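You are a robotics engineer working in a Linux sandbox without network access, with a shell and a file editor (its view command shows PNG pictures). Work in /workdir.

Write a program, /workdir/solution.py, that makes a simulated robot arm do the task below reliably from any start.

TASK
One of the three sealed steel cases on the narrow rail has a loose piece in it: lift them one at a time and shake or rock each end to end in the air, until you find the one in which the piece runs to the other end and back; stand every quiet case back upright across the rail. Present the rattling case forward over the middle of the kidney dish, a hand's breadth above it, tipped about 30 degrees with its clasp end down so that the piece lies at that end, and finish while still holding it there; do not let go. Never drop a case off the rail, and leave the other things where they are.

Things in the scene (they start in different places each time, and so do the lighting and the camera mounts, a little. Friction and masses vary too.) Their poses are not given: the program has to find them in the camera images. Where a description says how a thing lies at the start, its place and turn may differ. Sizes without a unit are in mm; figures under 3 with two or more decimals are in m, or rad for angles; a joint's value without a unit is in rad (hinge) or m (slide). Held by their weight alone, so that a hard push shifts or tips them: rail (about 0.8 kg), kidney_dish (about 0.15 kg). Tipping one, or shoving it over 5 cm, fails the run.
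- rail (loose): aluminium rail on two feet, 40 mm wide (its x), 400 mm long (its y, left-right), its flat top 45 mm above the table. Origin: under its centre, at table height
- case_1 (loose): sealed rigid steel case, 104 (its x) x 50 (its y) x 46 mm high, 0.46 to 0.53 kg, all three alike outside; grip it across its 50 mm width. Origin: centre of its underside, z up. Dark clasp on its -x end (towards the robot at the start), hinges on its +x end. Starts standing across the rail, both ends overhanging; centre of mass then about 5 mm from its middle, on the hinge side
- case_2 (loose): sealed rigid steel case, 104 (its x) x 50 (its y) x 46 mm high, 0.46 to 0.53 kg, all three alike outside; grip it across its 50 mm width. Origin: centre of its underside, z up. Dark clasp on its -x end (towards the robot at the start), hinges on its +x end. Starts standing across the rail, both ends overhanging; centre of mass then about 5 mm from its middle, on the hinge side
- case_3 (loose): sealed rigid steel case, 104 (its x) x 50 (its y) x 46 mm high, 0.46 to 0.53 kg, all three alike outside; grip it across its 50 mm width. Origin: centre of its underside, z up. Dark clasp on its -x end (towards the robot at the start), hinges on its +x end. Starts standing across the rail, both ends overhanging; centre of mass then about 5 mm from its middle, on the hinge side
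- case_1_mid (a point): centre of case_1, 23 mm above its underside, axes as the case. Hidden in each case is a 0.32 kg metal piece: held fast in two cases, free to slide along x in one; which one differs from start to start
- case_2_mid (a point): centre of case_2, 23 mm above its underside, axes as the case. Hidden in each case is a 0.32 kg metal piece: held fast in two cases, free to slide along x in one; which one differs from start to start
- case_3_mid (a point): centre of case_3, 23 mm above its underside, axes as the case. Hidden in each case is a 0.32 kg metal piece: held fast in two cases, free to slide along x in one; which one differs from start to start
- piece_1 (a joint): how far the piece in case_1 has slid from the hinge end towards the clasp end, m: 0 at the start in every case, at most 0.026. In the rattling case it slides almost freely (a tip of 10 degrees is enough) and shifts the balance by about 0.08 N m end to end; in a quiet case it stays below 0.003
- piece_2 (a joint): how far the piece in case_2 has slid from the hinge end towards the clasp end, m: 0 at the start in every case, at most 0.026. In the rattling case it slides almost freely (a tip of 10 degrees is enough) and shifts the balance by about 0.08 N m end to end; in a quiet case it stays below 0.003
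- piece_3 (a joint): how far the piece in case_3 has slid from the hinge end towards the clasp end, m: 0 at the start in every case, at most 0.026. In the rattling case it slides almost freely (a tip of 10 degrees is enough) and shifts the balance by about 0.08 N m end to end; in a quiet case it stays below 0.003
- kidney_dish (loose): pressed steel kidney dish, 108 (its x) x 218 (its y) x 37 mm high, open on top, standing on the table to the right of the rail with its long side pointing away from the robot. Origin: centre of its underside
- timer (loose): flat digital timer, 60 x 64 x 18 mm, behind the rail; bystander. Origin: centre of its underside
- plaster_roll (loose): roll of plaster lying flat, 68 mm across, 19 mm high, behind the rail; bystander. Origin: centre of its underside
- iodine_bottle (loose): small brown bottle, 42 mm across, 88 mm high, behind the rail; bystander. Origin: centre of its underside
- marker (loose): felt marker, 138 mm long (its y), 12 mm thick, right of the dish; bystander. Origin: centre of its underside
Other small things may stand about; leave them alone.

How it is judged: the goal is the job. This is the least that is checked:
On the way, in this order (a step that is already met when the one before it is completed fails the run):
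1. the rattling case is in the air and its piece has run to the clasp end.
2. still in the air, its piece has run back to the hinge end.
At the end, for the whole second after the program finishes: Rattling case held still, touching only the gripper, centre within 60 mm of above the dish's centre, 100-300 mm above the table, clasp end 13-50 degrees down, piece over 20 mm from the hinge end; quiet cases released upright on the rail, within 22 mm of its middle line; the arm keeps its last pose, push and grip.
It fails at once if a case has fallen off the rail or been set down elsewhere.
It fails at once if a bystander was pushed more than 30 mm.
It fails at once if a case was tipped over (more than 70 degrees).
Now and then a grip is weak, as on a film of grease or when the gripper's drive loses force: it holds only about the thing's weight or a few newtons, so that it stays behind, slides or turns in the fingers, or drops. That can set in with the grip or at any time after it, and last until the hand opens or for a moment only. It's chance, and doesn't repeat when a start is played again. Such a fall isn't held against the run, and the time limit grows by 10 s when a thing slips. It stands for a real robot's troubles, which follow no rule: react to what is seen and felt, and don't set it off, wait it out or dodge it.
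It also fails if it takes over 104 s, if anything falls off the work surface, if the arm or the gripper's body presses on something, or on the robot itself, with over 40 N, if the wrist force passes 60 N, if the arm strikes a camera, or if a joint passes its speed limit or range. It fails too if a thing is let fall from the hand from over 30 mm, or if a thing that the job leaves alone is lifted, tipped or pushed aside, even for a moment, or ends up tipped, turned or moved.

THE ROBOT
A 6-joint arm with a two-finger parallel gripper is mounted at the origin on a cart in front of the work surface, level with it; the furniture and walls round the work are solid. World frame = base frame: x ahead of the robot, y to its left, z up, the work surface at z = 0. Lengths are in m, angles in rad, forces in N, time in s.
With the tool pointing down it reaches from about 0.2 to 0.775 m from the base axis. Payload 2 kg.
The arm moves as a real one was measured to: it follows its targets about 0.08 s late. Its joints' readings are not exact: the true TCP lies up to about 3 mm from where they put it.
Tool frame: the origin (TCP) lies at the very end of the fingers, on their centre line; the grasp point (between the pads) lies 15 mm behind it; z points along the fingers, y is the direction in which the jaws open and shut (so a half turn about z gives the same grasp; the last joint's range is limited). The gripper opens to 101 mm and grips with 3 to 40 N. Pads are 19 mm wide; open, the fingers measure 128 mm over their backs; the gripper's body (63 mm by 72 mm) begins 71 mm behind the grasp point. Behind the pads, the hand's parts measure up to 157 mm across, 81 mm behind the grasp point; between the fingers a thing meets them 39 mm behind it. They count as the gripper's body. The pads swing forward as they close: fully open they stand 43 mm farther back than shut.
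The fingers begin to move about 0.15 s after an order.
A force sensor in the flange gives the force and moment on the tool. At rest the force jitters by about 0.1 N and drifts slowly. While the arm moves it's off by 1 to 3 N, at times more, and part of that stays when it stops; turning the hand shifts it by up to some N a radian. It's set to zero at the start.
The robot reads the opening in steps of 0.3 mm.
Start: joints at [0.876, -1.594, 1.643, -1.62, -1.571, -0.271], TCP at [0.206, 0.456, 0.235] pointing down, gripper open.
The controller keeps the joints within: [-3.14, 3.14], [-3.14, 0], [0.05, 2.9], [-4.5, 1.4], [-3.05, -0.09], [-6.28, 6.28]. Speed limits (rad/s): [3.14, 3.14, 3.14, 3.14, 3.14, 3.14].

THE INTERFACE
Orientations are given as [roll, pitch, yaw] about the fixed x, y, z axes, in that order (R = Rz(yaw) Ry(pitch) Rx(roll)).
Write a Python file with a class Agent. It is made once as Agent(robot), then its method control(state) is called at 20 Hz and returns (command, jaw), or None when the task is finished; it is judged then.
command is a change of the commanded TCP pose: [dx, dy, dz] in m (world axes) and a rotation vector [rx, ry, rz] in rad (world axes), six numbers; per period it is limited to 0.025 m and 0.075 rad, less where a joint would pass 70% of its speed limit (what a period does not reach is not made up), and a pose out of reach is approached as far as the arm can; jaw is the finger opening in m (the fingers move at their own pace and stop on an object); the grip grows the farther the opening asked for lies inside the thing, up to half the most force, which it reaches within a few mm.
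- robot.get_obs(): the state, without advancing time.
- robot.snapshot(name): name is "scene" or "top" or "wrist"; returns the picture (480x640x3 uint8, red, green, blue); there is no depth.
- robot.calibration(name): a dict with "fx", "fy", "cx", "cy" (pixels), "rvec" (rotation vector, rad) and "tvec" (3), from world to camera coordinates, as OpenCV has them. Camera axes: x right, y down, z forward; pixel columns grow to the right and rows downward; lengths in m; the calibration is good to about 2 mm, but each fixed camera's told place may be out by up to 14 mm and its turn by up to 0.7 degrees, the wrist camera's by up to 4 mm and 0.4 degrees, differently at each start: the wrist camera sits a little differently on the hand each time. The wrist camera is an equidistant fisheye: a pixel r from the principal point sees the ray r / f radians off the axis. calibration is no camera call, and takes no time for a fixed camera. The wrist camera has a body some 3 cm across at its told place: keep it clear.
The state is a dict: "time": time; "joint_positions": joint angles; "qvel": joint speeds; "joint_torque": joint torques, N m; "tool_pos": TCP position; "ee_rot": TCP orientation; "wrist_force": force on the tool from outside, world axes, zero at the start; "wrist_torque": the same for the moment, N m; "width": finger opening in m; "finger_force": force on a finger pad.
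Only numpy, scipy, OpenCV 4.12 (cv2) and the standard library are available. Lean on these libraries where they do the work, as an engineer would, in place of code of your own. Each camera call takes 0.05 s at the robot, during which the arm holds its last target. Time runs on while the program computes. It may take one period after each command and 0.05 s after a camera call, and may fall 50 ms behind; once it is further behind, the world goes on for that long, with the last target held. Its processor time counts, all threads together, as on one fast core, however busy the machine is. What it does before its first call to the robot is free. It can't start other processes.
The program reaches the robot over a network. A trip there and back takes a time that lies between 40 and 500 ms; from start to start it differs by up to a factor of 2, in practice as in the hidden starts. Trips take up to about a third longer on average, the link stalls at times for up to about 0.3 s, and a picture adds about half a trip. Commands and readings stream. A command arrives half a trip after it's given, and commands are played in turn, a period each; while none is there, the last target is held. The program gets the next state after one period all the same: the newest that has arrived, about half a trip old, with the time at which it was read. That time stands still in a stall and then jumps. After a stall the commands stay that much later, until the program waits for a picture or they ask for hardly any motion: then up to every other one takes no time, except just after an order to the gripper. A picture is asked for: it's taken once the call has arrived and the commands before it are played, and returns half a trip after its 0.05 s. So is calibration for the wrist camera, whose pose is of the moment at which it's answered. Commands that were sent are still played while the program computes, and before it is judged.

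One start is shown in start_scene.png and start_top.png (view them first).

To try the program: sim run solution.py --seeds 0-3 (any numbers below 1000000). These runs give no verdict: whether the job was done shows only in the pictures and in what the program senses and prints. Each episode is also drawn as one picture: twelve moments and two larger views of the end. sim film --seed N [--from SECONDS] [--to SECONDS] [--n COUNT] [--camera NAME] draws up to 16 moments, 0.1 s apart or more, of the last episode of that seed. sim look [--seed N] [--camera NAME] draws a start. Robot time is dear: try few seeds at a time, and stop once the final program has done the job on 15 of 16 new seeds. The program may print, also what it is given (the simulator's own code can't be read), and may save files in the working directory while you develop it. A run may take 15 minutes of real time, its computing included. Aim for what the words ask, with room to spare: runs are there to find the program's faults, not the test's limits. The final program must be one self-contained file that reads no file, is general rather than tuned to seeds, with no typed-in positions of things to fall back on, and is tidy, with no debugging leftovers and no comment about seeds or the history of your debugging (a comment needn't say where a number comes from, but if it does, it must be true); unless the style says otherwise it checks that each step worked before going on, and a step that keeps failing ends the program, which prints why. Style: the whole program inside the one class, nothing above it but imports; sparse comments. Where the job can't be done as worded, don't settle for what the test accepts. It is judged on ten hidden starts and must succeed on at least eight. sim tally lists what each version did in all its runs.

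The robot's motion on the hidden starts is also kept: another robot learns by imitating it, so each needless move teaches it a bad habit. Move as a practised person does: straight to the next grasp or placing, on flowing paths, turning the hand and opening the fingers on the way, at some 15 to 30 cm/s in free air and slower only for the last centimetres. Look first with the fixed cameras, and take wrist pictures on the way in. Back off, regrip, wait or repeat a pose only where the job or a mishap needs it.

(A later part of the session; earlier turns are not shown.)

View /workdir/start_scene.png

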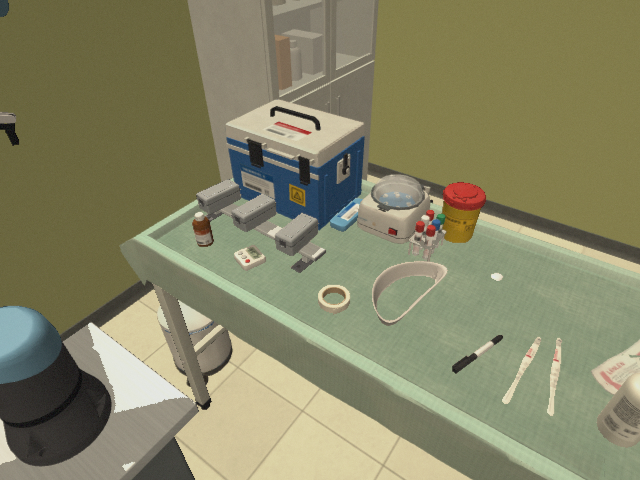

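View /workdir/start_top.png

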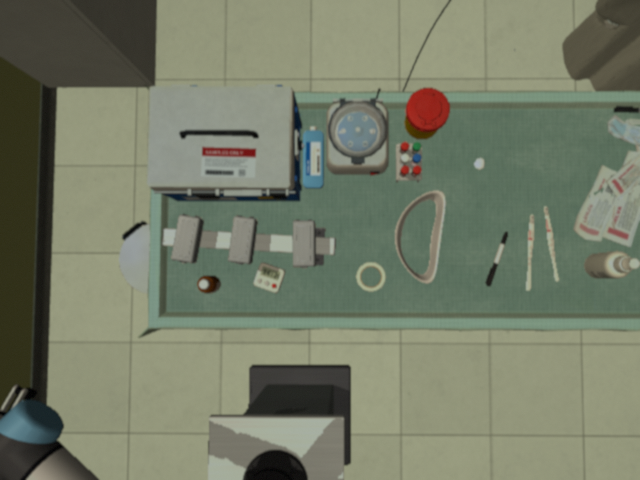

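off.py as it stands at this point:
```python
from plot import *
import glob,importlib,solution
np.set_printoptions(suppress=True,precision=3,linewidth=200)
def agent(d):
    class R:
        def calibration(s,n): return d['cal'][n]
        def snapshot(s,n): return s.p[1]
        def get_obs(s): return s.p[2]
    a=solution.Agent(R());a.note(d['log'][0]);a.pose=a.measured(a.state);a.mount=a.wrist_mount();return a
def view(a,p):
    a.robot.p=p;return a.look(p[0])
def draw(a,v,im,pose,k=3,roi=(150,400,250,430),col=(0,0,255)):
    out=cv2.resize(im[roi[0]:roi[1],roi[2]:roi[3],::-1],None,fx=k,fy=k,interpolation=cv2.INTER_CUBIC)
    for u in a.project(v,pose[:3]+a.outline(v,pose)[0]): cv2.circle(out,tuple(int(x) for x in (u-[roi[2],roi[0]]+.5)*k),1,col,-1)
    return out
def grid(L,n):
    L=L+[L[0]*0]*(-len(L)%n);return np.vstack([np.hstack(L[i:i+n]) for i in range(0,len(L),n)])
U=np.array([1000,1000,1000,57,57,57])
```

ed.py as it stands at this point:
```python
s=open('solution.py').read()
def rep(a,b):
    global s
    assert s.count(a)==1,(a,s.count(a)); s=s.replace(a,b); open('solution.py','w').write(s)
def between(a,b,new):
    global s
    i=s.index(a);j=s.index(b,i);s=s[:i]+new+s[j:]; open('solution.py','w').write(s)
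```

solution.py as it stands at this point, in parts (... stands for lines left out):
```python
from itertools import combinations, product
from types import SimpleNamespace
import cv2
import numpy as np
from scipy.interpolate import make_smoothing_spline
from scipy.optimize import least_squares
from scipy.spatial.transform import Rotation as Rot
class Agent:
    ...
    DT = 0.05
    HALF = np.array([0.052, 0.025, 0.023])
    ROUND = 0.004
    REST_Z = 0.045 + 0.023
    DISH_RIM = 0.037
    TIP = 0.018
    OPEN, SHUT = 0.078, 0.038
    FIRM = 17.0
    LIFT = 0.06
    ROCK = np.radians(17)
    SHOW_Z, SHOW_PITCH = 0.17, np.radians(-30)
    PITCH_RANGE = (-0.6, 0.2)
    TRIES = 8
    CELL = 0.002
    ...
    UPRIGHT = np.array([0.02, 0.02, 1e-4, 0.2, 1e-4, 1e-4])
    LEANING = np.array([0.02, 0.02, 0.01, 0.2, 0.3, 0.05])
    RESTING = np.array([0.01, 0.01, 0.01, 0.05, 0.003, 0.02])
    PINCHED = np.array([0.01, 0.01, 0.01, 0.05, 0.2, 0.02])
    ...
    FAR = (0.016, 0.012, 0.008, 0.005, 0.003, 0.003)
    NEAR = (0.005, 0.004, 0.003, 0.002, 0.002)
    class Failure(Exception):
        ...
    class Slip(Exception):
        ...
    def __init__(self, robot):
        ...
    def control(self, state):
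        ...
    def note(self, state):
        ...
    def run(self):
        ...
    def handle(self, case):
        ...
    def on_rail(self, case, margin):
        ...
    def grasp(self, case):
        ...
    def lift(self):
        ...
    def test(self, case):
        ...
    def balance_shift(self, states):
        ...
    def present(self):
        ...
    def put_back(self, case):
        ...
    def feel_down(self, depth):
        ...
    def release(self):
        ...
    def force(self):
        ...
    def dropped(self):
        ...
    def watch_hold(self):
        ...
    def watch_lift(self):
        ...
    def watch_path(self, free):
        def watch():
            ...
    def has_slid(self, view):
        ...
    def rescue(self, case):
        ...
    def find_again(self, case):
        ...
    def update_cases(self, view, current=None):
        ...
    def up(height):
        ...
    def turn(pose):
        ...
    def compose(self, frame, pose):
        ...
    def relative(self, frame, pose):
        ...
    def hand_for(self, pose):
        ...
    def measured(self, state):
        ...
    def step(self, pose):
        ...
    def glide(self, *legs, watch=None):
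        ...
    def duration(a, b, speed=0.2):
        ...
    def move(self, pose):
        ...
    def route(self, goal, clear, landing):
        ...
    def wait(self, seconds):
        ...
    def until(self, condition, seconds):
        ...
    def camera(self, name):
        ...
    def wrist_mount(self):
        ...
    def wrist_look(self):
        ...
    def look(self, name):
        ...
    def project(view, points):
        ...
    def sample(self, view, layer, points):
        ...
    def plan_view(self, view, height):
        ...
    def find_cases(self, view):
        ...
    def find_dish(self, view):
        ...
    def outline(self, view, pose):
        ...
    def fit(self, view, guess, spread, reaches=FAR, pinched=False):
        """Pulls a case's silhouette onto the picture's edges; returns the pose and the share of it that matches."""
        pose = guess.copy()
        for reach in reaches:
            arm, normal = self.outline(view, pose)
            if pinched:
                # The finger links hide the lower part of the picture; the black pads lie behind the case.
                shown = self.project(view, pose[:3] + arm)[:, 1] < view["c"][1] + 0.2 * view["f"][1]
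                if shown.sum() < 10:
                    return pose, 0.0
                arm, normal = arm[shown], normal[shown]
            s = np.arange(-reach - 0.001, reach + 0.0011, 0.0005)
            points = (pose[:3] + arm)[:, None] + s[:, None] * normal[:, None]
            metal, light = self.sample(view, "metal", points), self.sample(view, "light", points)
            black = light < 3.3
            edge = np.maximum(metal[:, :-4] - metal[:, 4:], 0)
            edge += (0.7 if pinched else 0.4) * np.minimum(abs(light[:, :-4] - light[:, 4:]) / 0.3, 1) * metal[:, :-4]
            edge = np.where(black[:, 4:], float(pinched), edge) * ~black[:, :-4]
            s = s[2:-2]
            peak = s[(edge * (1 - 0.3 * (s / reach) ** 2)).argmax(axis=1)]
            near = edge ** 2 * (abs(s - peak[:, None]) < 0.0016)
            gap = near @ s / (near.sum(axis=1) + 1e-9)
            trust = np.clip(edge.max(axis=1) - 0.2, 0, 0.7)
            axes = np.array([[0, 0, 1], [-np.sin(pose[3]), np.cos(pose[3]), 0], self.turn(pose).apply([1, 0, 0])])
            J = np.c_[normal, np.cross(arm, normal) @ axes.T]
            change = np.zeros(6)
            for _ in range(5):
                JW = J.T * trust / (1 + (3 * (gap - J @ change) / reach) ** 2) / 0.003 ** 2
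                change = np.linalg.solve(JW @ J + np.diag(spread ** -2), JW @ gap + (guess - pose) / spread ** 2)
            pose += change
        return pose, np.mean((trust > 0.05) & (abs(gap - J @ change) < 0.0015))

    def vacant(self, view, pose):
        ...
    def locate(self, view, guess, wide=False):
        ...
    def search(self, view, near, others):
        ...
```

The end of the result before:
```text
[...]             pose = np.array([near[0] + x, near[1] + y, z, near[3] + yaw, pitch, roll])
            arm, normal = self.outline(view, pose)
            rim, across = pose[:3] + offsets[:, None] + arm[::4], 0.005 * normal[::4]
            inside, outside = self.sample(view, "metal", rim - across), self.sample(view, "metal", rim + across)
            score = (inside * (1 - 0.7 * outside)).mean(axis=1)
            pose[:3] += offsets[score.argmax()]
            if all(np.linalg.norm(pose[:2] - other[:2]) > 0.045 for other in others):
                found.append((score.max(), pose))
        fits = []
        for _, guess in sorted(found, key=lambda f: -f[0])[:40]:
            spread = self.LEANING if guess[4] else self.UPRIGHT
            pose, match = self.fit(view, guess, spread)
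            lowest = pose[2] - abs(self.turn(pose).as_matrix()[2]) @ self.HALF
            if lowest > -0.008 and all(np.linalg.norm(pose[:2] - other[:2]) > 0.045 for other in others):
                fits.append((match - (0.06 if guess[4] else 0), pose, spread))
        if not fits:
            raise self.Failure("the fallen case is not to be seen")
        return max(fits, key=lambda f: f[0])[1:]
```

```bash
cd /workdir; sim run solution.py --seeds 500-507 | grep -v -e printed: -e drawn | cut -c1-200 | sed 's/(forces.*limit)//'
cat > ends.py <<'E'
import cv2,glob,os,numpy as np,sys
fs=sorted(glob.glob('/workdir/pics/film_*'),key=os.path.getmtime)[-8:];fs.sort(key=lambda f:f[-7:])
L=[cv2.putText(cv2.resize(cv2.imread(f)[675:],None,fx=.8,fy=.8,interpolation=cv2.INTER_AREA),f[-7:-4],(5,40),0,.8,(0,0,255),2) for f in fs]
cv2.imwrite('/workdir/a.png',np.vstack([np.hstack(L[i:i+2]) for i in range(0,8,2)]))
E
python3 ends.py
```

View /workdir/a.png

```text
seed 500: ran (27.23 s, 0.14 s of it while the program computed)
  peaks : {'wrist_N': 7.53, 'joint_speed': 0.61}
    8.8 s: balance shift -0.007 N m
    16.2 s: balance shift -0.013 N m
    23.5 s: balance shift 0.091 N m
seed 501: ran (13.37 s, 0.13 s of it while the program computed)
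  peaks : {'wrist_N': 7.67, 'joint_speed': 0.57}
    8.8 s: balance shift 0.083 N m
seed 502: ran (13.01 s, 0.15 s of it while the program computed)
  peaks : {'wrist_N': 7.7, 'joint_speed': 0.63}
    8.7 s: balance shift 0.083 N m
seed 503: ran (13.17 s, 0.14 s of it while the program computed)
  peaks : {'wrist_N': 7.78, 'joint_speed': 0.64}
    8.7 s: balance shift 0.107 N m
seed 504: ran (27.43 s, 0.12 s of it while the program computed)
  peaks : {'wrist_N': 6.96, 'joint_speed': 0.63}
    9.1 s: balance shift 0.002 N m
    16.5 s: balance shift -0.009 N m
    23.9 s: balance shift 0.109 N m
seed 505: ran (13.22 s, 0.12 s of it while the program computed)
  peaks : {'wrist_N': 7.64, 'joint_speed': 0.63}
    8.8 s: balance shift 0.096 N m
seed 506: ran (27.23 s, 0.19 s of it while the program computed)
  peaks : {'wrist_N': 7.68, 'joint_speed': 0.62}
    8.9 s: balance shift 0.001 N m
    16.2 s: balance shift 0.002 N m
    23.7 s: balance shift 0.108 N m
seed 507: ran (13.52 s, 0.11 s of it while the program computed)
  peaks : {'wrist_N': 7.63, 'joint_speed': 0.58}
    8.9 s: balance shift 0.122 N m
8 run
```

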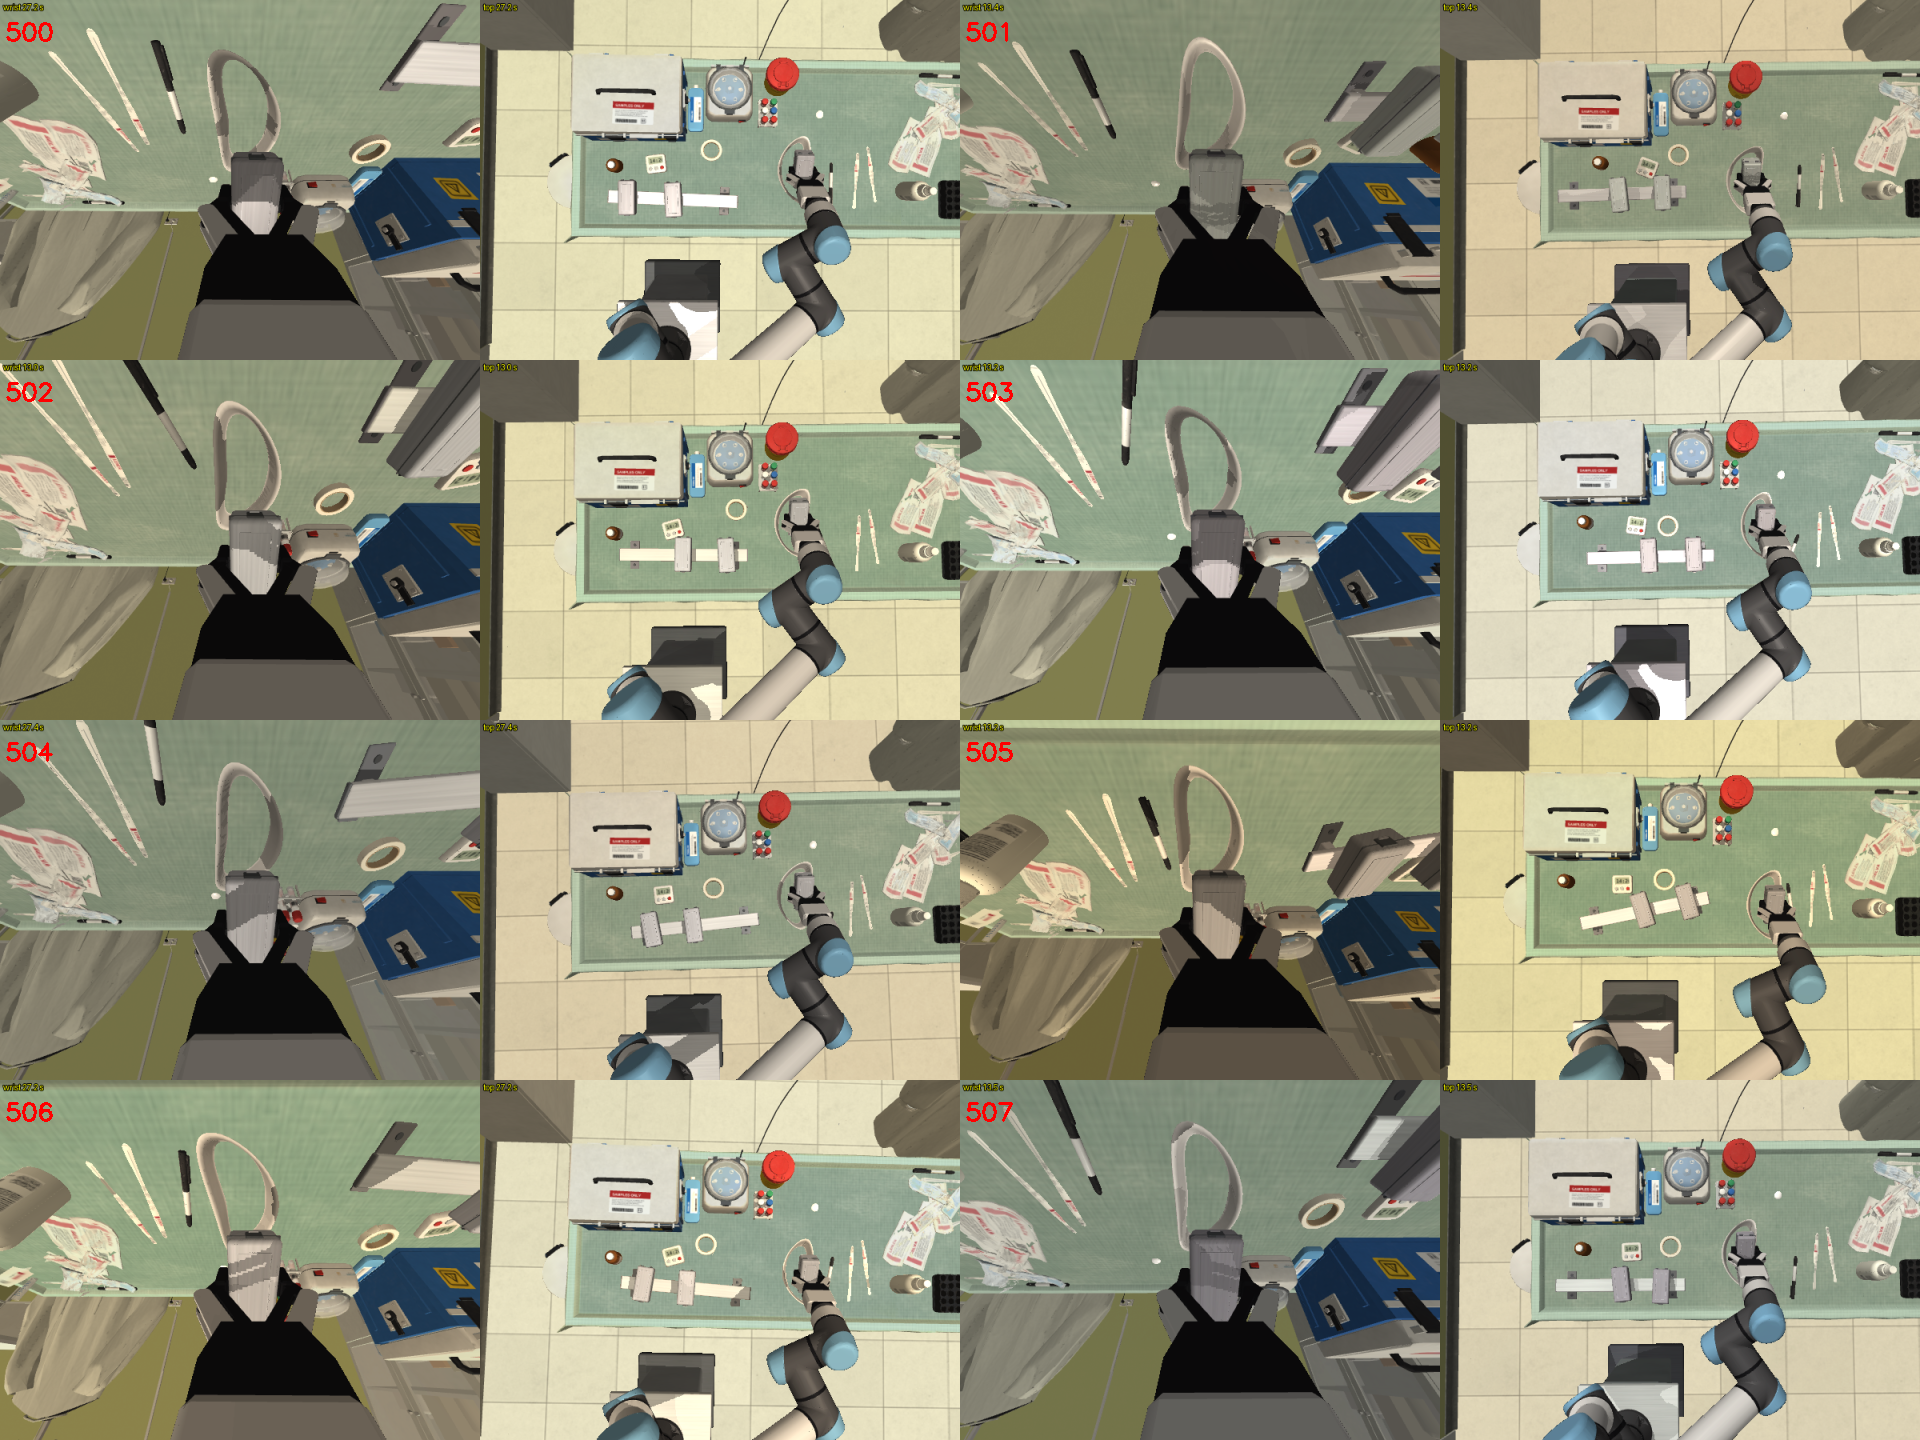

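```bash
cd /workdir; sim run solution.py --seeds 508-515 | grep -v -e printed: -e drawn | cut -c1-200 | sed 's/(forces.*limit)//'; python3 ends.py
```

View /workdir/a.png

```text
seed 508: ran (25.95 s, 0.12 s of it while the program computed)
  peaks : {'wrist_N': 7.0, 'joint_speed': 0.56}
    8.4 s: balance shift -0.011 N m
    15.5 s: balance shift -0.010 N m
    22.6 s: balance shift 0.081 N m
seed 509: ran (19.91 s, 0.13 s of it while the program computed)
  peaks : {'wrist_N': 7.72, 'joint_speed': 0.58}
    8.6 s: balance shift 0.001 N m
    15.6 s: balance shift 0.075 N m
seed 510: ran (13.0 s, 0.2 s of it while the program computed)
  peaks : {'wrist_N': 6.21, 'joint_speed': 0.6}
    8.7 s: balance shift 0.075 N m
seed 511: ran (19.84 s, 0.13 s of it while the program computed)
  peaks : {'wrist_N': 7.51, 'joint_speed': 0.59}
    8.6 s: balance shift 0.020 N m
    15.9 s: balance shift 0.115 N m
seed 512: ran (13.36 s, 0.13 s of it while the program computed)
  peaks : {'wrist_N': 7.46, 'joint_speed': 0.59}
    8.7 s: balance shift 0.090 N m
seed 513: ran (19.36 s, 0.18 s of it while the program computed)
  peaks : {'wrist_N': 7.7, 'joint_speed': 0.58}
    8.4 s: balance shift -0.018 N m
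    15.5 s: balance shift 0.070 N m
seed 514: ran (12.87 s, 0.14 s of it while the program computed)
  peaks : {'wrist_N': 7.47, 'joint_speed': 0.57}
    8.4 s: balance shift 0.127 N m
seed 515: ran (13.46 s, 0.17 s of it while the program computed)
  peaks : {'wrist_N': 7.56, 'joint_speed': 0.6}
    9.1 s: balance shift 0.116 N m
8 run
```

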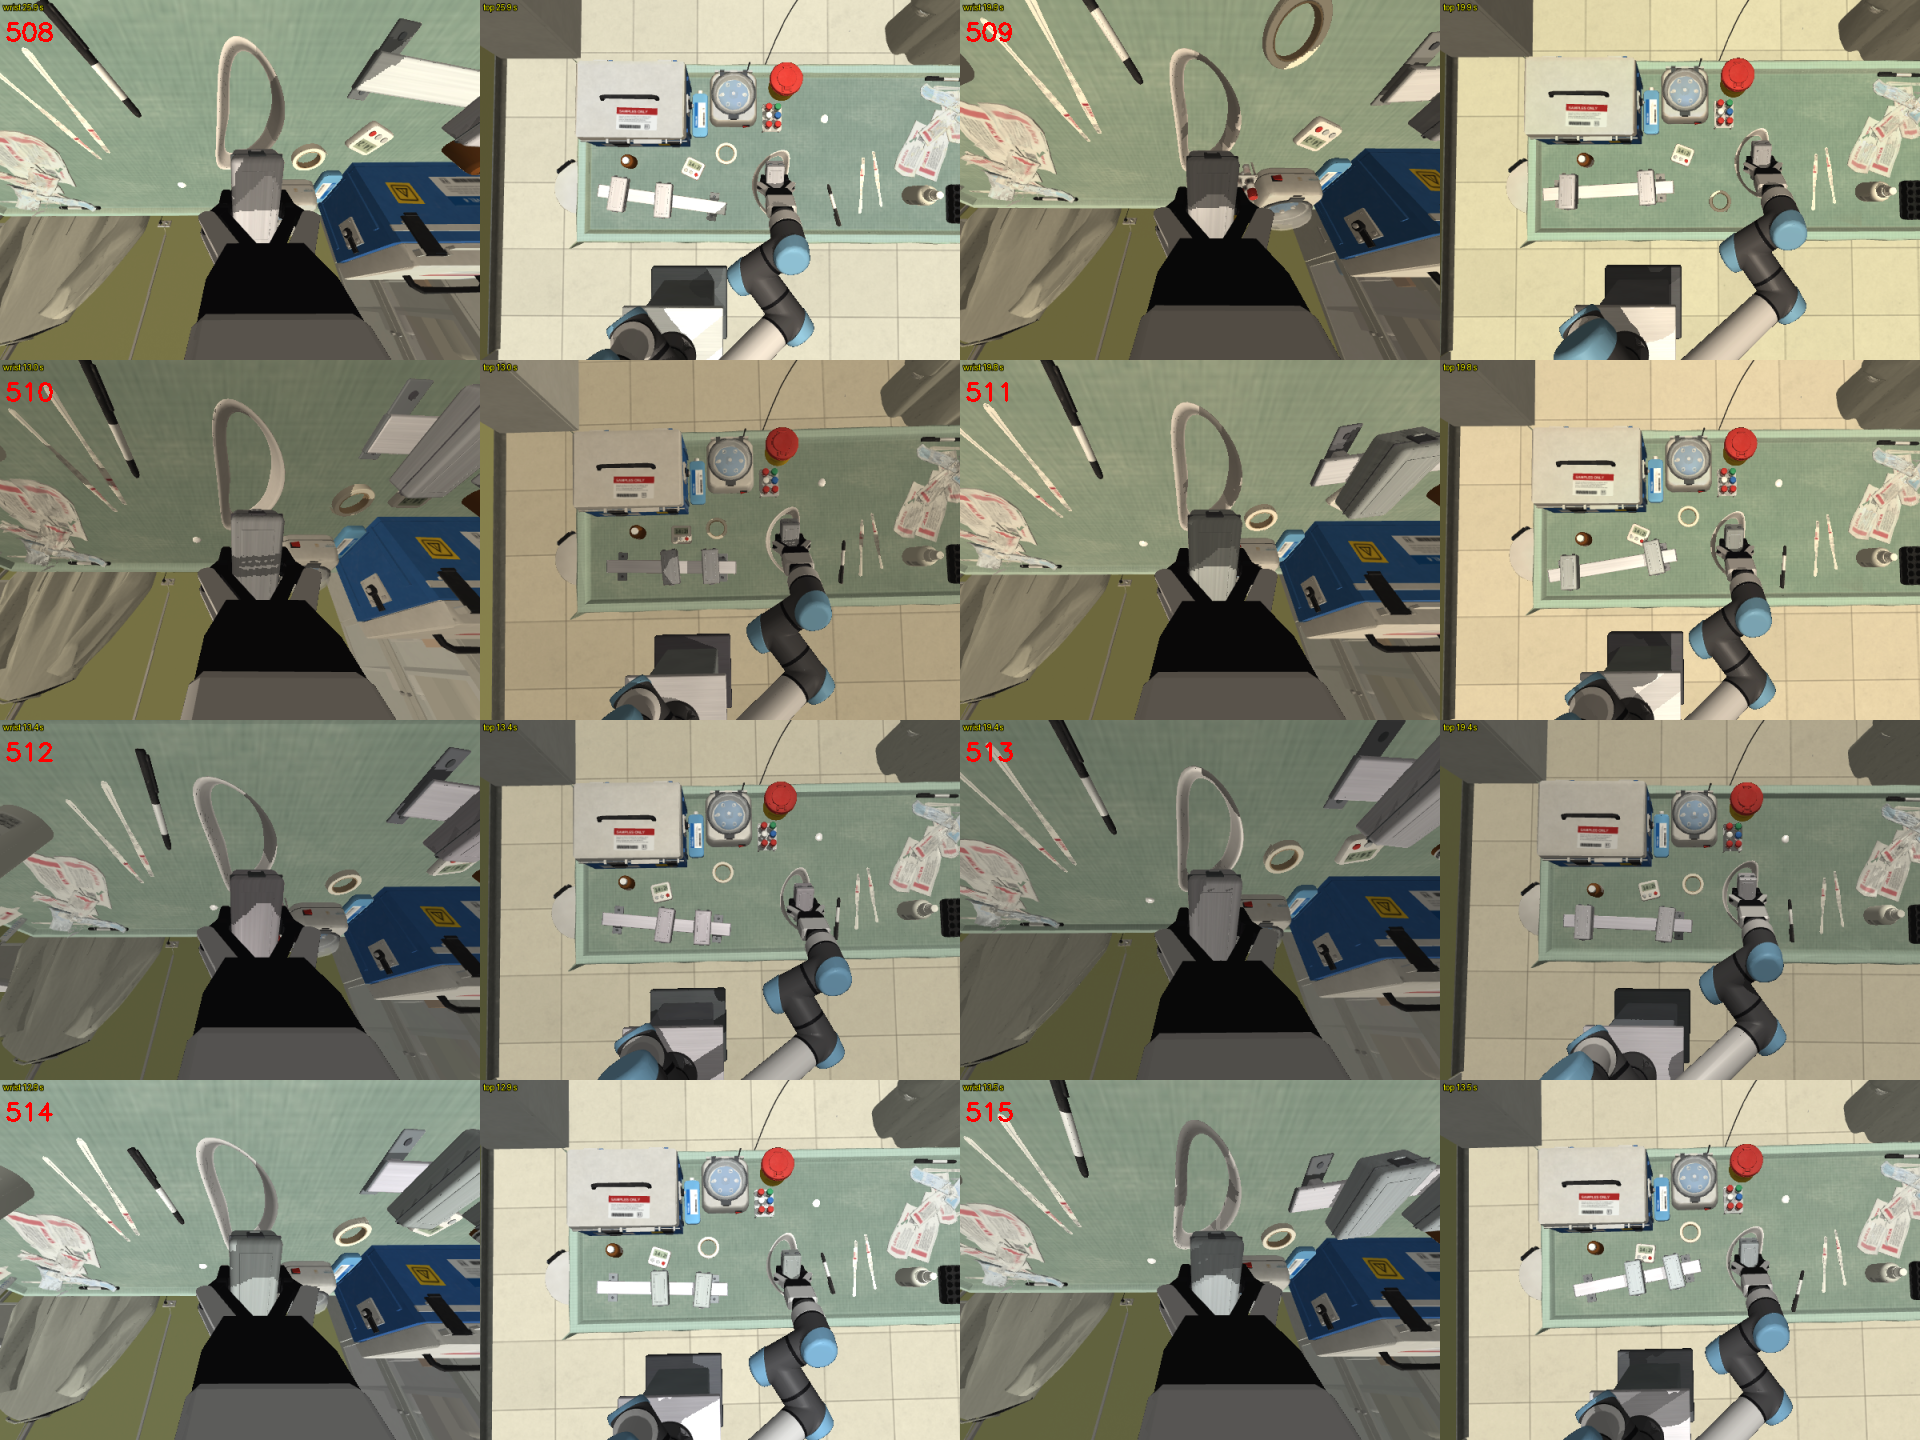

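```bash
cd /workdir; python3 - <<'E'
from off import *
from types import SimpleNamespace as S
for f in ('data/r_2514.pkl','data/r_2546.pkl','data/r_2841.pkl'):
    d=load(f);a=agent(d);view(a,d['pics'][1]);v=view(a,d['pics'][-1]);a.state=d['pics'][-1][2]
    for wrong in ([0,0,.02,0,0,0],[0,0,.005,0,.35,0]):
        a.grip=S(held=np.array(wrong,float),seen=np.array(wrong,float),width=.0497,slid=False,sag=0)
        print(f,a.has_slid(v),(a.grip.held*U).round(1))
E
grep -n "print(\|seed\|open(" solution.py; sim tally | tail -8; mkdir -p scratch; mv data t?.py probe.py dev.py devtail.py tam.py ed.py off.py plot.py mk.py fit.py ends.py a.png b.png top.png scene.png wrist.png scratch/; rm -rf __pycache__; ls
```

```text
18.7 s: the case has slid in the fingers
data/r_2514.pkl True [-2.7  0.   9.5  0.  -2.4  0. ]
18.7 s: the case has slid in the fingers
data/r_2514.pkl True [-0.4  0.   0.7  0.  17.9  0. ]
18.7 s: the case has slid in the fingers
data/r_2546.pkl True [-1.5  0.   6.8  0.  -4.2  0. ]
18.7 s: the case has slid in the fingers
data/r_2546.pkl True [ 0.9  0.   0.1  0.  15.8  0. ]
21.2 s: the case has slid in the fingers
data/r_2841.pkl True [ -1.8   0.  -17.1   0.   -5.5   0. ]
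21.2 s: the case has slid in the fingers
data/r_2841.pkl True [ -1.8   0.  -17.1   0.   -5.5   0. ]
63:            print("stopped:", why)
120:                print(f"{self.state['time']:.1f} s: {what}")
178:            print(f"{self.state['time']:.1f} s: balance shift {shift:.3f} N m")
289:        print(f"{self.state['time']:.1f} s: the case has slid in the fingers")
version 11, dev.py: 6 runs, on seeds 100,111,125,132,137,139; peak wrist force 8 N, highest fall 12 mm, largest shift of a thing to be left alone 501 mm
version 12, dev_3.py: 1 runs, on seeds 3; peak wrist force 0 N, highest fall 0 mm, largest shift of a thing to be left alone 0 mm
version 13, dev_125.py: 1 runs, on seeds 125; peak wrist force 8 N, highest fall 96 mm, largest shift of a thing to be left alone 476 mm
version 14, dev_111.py: 1 runs, on seeds 111; peak wrist force 47 N, highest fall 94 mm, largest shift of a thing to be left alone 488 mm
version 15, dev_3.py: 1 runs, on seeds 3; peak wrist force 7 N, highest fall 38 mm, largest shift of a thing to be left alone 376 mm
version 16, dev_125.py: 1 runs, on seeds 125; peak wrist force 8 N, highest fall 82 mm, largest shift of a thing to be left alone 474 mm
version 17, dev_111.py: 1 runs, on seeds 111; peak wrist force 8 N, highest fall 94 mm, largest shift of a thing to be left alone 454 mm
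version 18, solution.py as it stands: 16 runs, on seeds 500-515; peak wrist force 8 N, highest fall 13 mm, largest shift of a thing to be left alone 547 mm
pics
scratch
solution.py
start_scene.png
start_top.png
```

```bash
cd /workdir; sim tally; cd scratch; cat > t9.py <<'E'
import sys;sys.path.insert(0,'..')
from off import *
for f in ('data/r_2514.pkl','data/r_2546.pkl','data/r_2517.pkl','data/r_2549.pkl'):
    d=load(f);a=agent(d);view(a,d['pics'][1])
    for k in (3,-1):
        v=view(a,d['pics'][k]);h=v['hand'];y=a.relative(h,a.fit(v,h,a.PINCHED,a.NEAR,True)[0])[1];out=[]
        for z,p in ((0,0),(.01,0),(.02,0),(0,.17),(0,-.17),(.005,.35),(.005,-.35),(.01,.6)):
            pose,m=a.fit(v,a.compose(h,np.array([0,y,z,0,p,0])),a.PINCHED,a.NEAR,True);r=a.relative(h,pose)*U
            out.append('%4.0f %4.0f %.2f'%(r[2],r[4],m))
        print(f[-8:-4],k,' | '.join(out))
E
python3 t9.py
```

```text
versions 1-6: 31 runs
version 7, dev_21.py: 1 runs, on seeds 21; peak wrist force 8 N, highest fall 44 mm, largest shift of a thing to be left alone 441 mm
version 8, dev_3.py: 1 runs, on seeds 3; peak wrist force 7 N, highest fall 45 mm, largest shift of a thing to be left alone 395 mm
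version 9, dev_22.py: 1 runs, on seeds 22; peak wrist force 9 N, highest fall 8 mm, largest shift of a thing to be left alone 235 mm
version 10, probe.py: 40 runs, on seeds 100-139; peak wrist force 0 N, highest fall 0 mm, largest shift of a thing to be left alone 0 mm
version 11, dev.py: 6 runs, on seeds 100,111,125,132,137,139; peak wrist force 8 N, highest fall 12 mm, largest shift of a thing to be left alone 501 mm
version 12, dev_3.py: 1 runs, on seeds 3; peak wrist force 0 N, highest fall 0 mm, largest shift of a thing to be left alone 0 mm
version 13, dev_125.py: 1 runs, on seeds 125; peak wrist force 8 N, highest fall 96 mm, largest shift of a thing to be left alone 476 mm
version 14, dev_111.py: 1 runs, on seeds 111; peak wrist force 47 N, highest fall 94 mm, largest shift of a thing to be left alone 488 mm
version 15, dev_3.py: 1 runs, on seeds 3; peak wrist force 7 N, highest fall 38 mm, largest shift of a thing to be left alone 376 mm
version 16, dev_125.py: 1 runs, on seeds 125; peak wrist force 8 N, highest fall 82 mm, largest shift of a thing to be left alone 474 mm
version 17, dev_111.py: 1 runs, on seeds 111; peak wrist force 8 N, highest fall 94 mm, largest shift of a thing to be left alone 454 mm
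version 18, solution.py as it stands: 16 runs, on seeds 500-515; peak wrist force 8 N, highest fall 13 mm, largest shift of a thing to be left alone 547 mm
2514 3    4   -3 1.00 |    6   -4 1.00 |    9   -5 0.99 |    1    5 0.99 |    4   -6 1.00 |    1   16 0.88 |    7  -18 0.90 |    9   34 0.71
2514 -1    2   -1 0.96 |    5   -2 0.96 |    9   -2 0.97 |    1    7 0.94 |    3   -5 0.96 |    1   18 0.94 |    7  -17 0.92 |    5   32 0.81
2546 3    1   -1 0.99 |    4   -2 1.00 |   18    2 0.77 |    0    3 0.96 |    2   -5 1.00 |    1   20 0.84 |    5  -18 0.94 |    9   34 0.74
2546 -1    2   -2 0.99 |    4   -3 1.00 |    7   -4 1.00 |    0    3 0.97 |    3   -6 1.00 |    0   16 0.89 |    6  -17 0.96 |    1   29 0.77
2517 3    1   -1 0.99 |    3   -2 1.00 |   16    1 0.75 |   -0    5 0.97 |    2   -5 1.00 |    2   19 0.82 |    6  -18 0.96 |    8   33 0.66
2517 -1    2   -1 0.96 |    5   -2 0.97 |    9   -3 0.93 |    1    3 0.93 |    3   -5 0.96 |    1   17 0.85 |    6  -18 0.85 |    6   32 0.75
2549 3    0   -2 0.99 |    3   -2 0.99 |    6   -4 0.99 |   -1    5 0.93 |    1   -5 0.99 |   -1   16 0.86 |    4  -18 0.94 |   10   33 0.65
2549 -1    0   -2 0.99 |    3   -3 0.99 |    7   -3 0.99 |   -1    3 0.94 |    1   -5 0.99 |    2   18 0.78 |    6  -18 0.94 |    5   32 0.69
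```

```bash
cd /workdir; cp solution.py scratch/v18.py; cp scratch/ed.py .; python3 - <<'E'
from ed import *
rep('''        pose = guess.copy()
        for reach in reaches:''','''        pose = guess.copy()
        # A case in the hand is close enough to the camera for finer edges.
        noise, slack = (0.001, 0.0007) if pinched else (0.003, 0.0015)
        for reach in reaches:''')
rep("/ 0.003 ** 2","/ noise ** 2")
rep("abs(gap - J @ change) < 0.0015","abs(gap - J @ change) < slack")
E
rm ed.py; cd scratch; python3 t9.py; cat > t10.py <<'E'
import sys;sys.path.insert(0,'..')
from off import *
for f in sorted(glob.glob('data/r_2[5678]*')):
    d=load(f);a=agent(d);view(a,d['pics'][1]);o=[]
    for p in d['pics'][2:]:
        tag=d['log'][p[3]-1]['tag']
        if 'find' in tag or 'rescue' in tag: break
        v=view(a,p);h=v['hand']
        if 'grasp' in tag: seen=a.relative(h,a.fit(v,h,a.RESTING,a.NEAR,True)[0]);continue
        if p[2]['width']<.048: break
        pose,m=a.fit(v,a.compose(h,seen),a.PINCHED,a.NEAR,True);c=(a.relative(h,pose)-seen)*U;o.append('%4.1f %4.1f %4.1f %.2f'%(c[0],c[2],c[4],m))
    print(f[-8:-4],' | '.join(o))
E
python3 t10.py
```

```text
2514 3    5   -5 0.91 |    5   -5 0.90 |    5   -5 0.93 |    5   -6 0.92 |    5   -5 0.95 |    3    1 0.86 |    5   -6 0.93 |   -3   20 0.66
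2514 -1    3   -3 0.81 |    4   -3 0.83 |    4   -3 0.82 |    3   -1 0.81 |    3   -4 0.86 |    1   12 0.70 |    4   -4 0.86 |   -2   37 0.69
2546 3    2   -2 0.82 |    2   -2 0.82 |    2   -2 0.81 |    1    0 0.82 |    2   -3 0.85 |   -1   17 0.65 |    2   -4 0.81 |   10   34 0.61
2546 -1    3   -3 0.92 |    3   -4 0.90 |    3   -4 0.92 |    2   -2 0.88 |    3   -4 0.91 |    2   -1 0.88 |    3   -5 0.93 |   -1   21 0.57
2517 3    2   -2 0.96 |    8   11 0.72 |   11    8 0.72 |    2   -0 0.93 |    2   -3 0.95 |    0   21 0.71 |    2   -4 0.95 |    1   34 0.65
2517 -1    4   -2 0.79 |    4   -2 0.82 |    4   -2 0.75 |    3   -1 0.82 |    4   -3 0.77 |    3   -0 0.74 |    4   -4 0.78 |   -0   34 0.57
2549 3    0   -2 0.81 |    0   -3 0.82 |    1   -3 0.81 |    0   -2 0.82 |    0   -3 0.81 |    0   -2 0.82 |    1   -4 0.82 |   12   35 0.53
2549 -1    1   -3 0.86 |    1   -3 0.85 |    1   -3 0.88 |    0   -2 0.86 |    0   -3 0.84 |   -0   -0 0.83 |    1   -4 0.82 |    2   24 0.57
2514 -1.6  2.4 -5.4 0.89 | -1.1  1.2 -3.3 0.91 | -1.1  0.9 -3.1 0.88
2515 -0.2  0.1 -1.0 0.93 | -0.9  1.6 -3.5 0.93 | -0.7  0.5 -1.3 0.94
2517 -0.9  1.3 -1.8 0.96 | -1.5  3.4 -2.4 0.79
2519 -1.7  1.6 -5.5 0.82 | -0.8  1.8 -1.6 0.92
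2546 -0.3 -0.4 -2.3 0.82 | -0.2  0.5 -0.9 0.97 | -0.7  0.8 -3.4 0.93
2549 -0.4  0.6 -2.5 0.82 | -0.5  1.0 -2.5 0.86
2637 
2659 -0.9  1.3 -2.2 0.96
2681 -1.7  1.6 -5.5 0.82
2797 -0.2  0.5 -1.6 0.92
2819 -0.7  1.3 -1.7 0.96
2841 -1.5  1.1 -5.0 0.85
```

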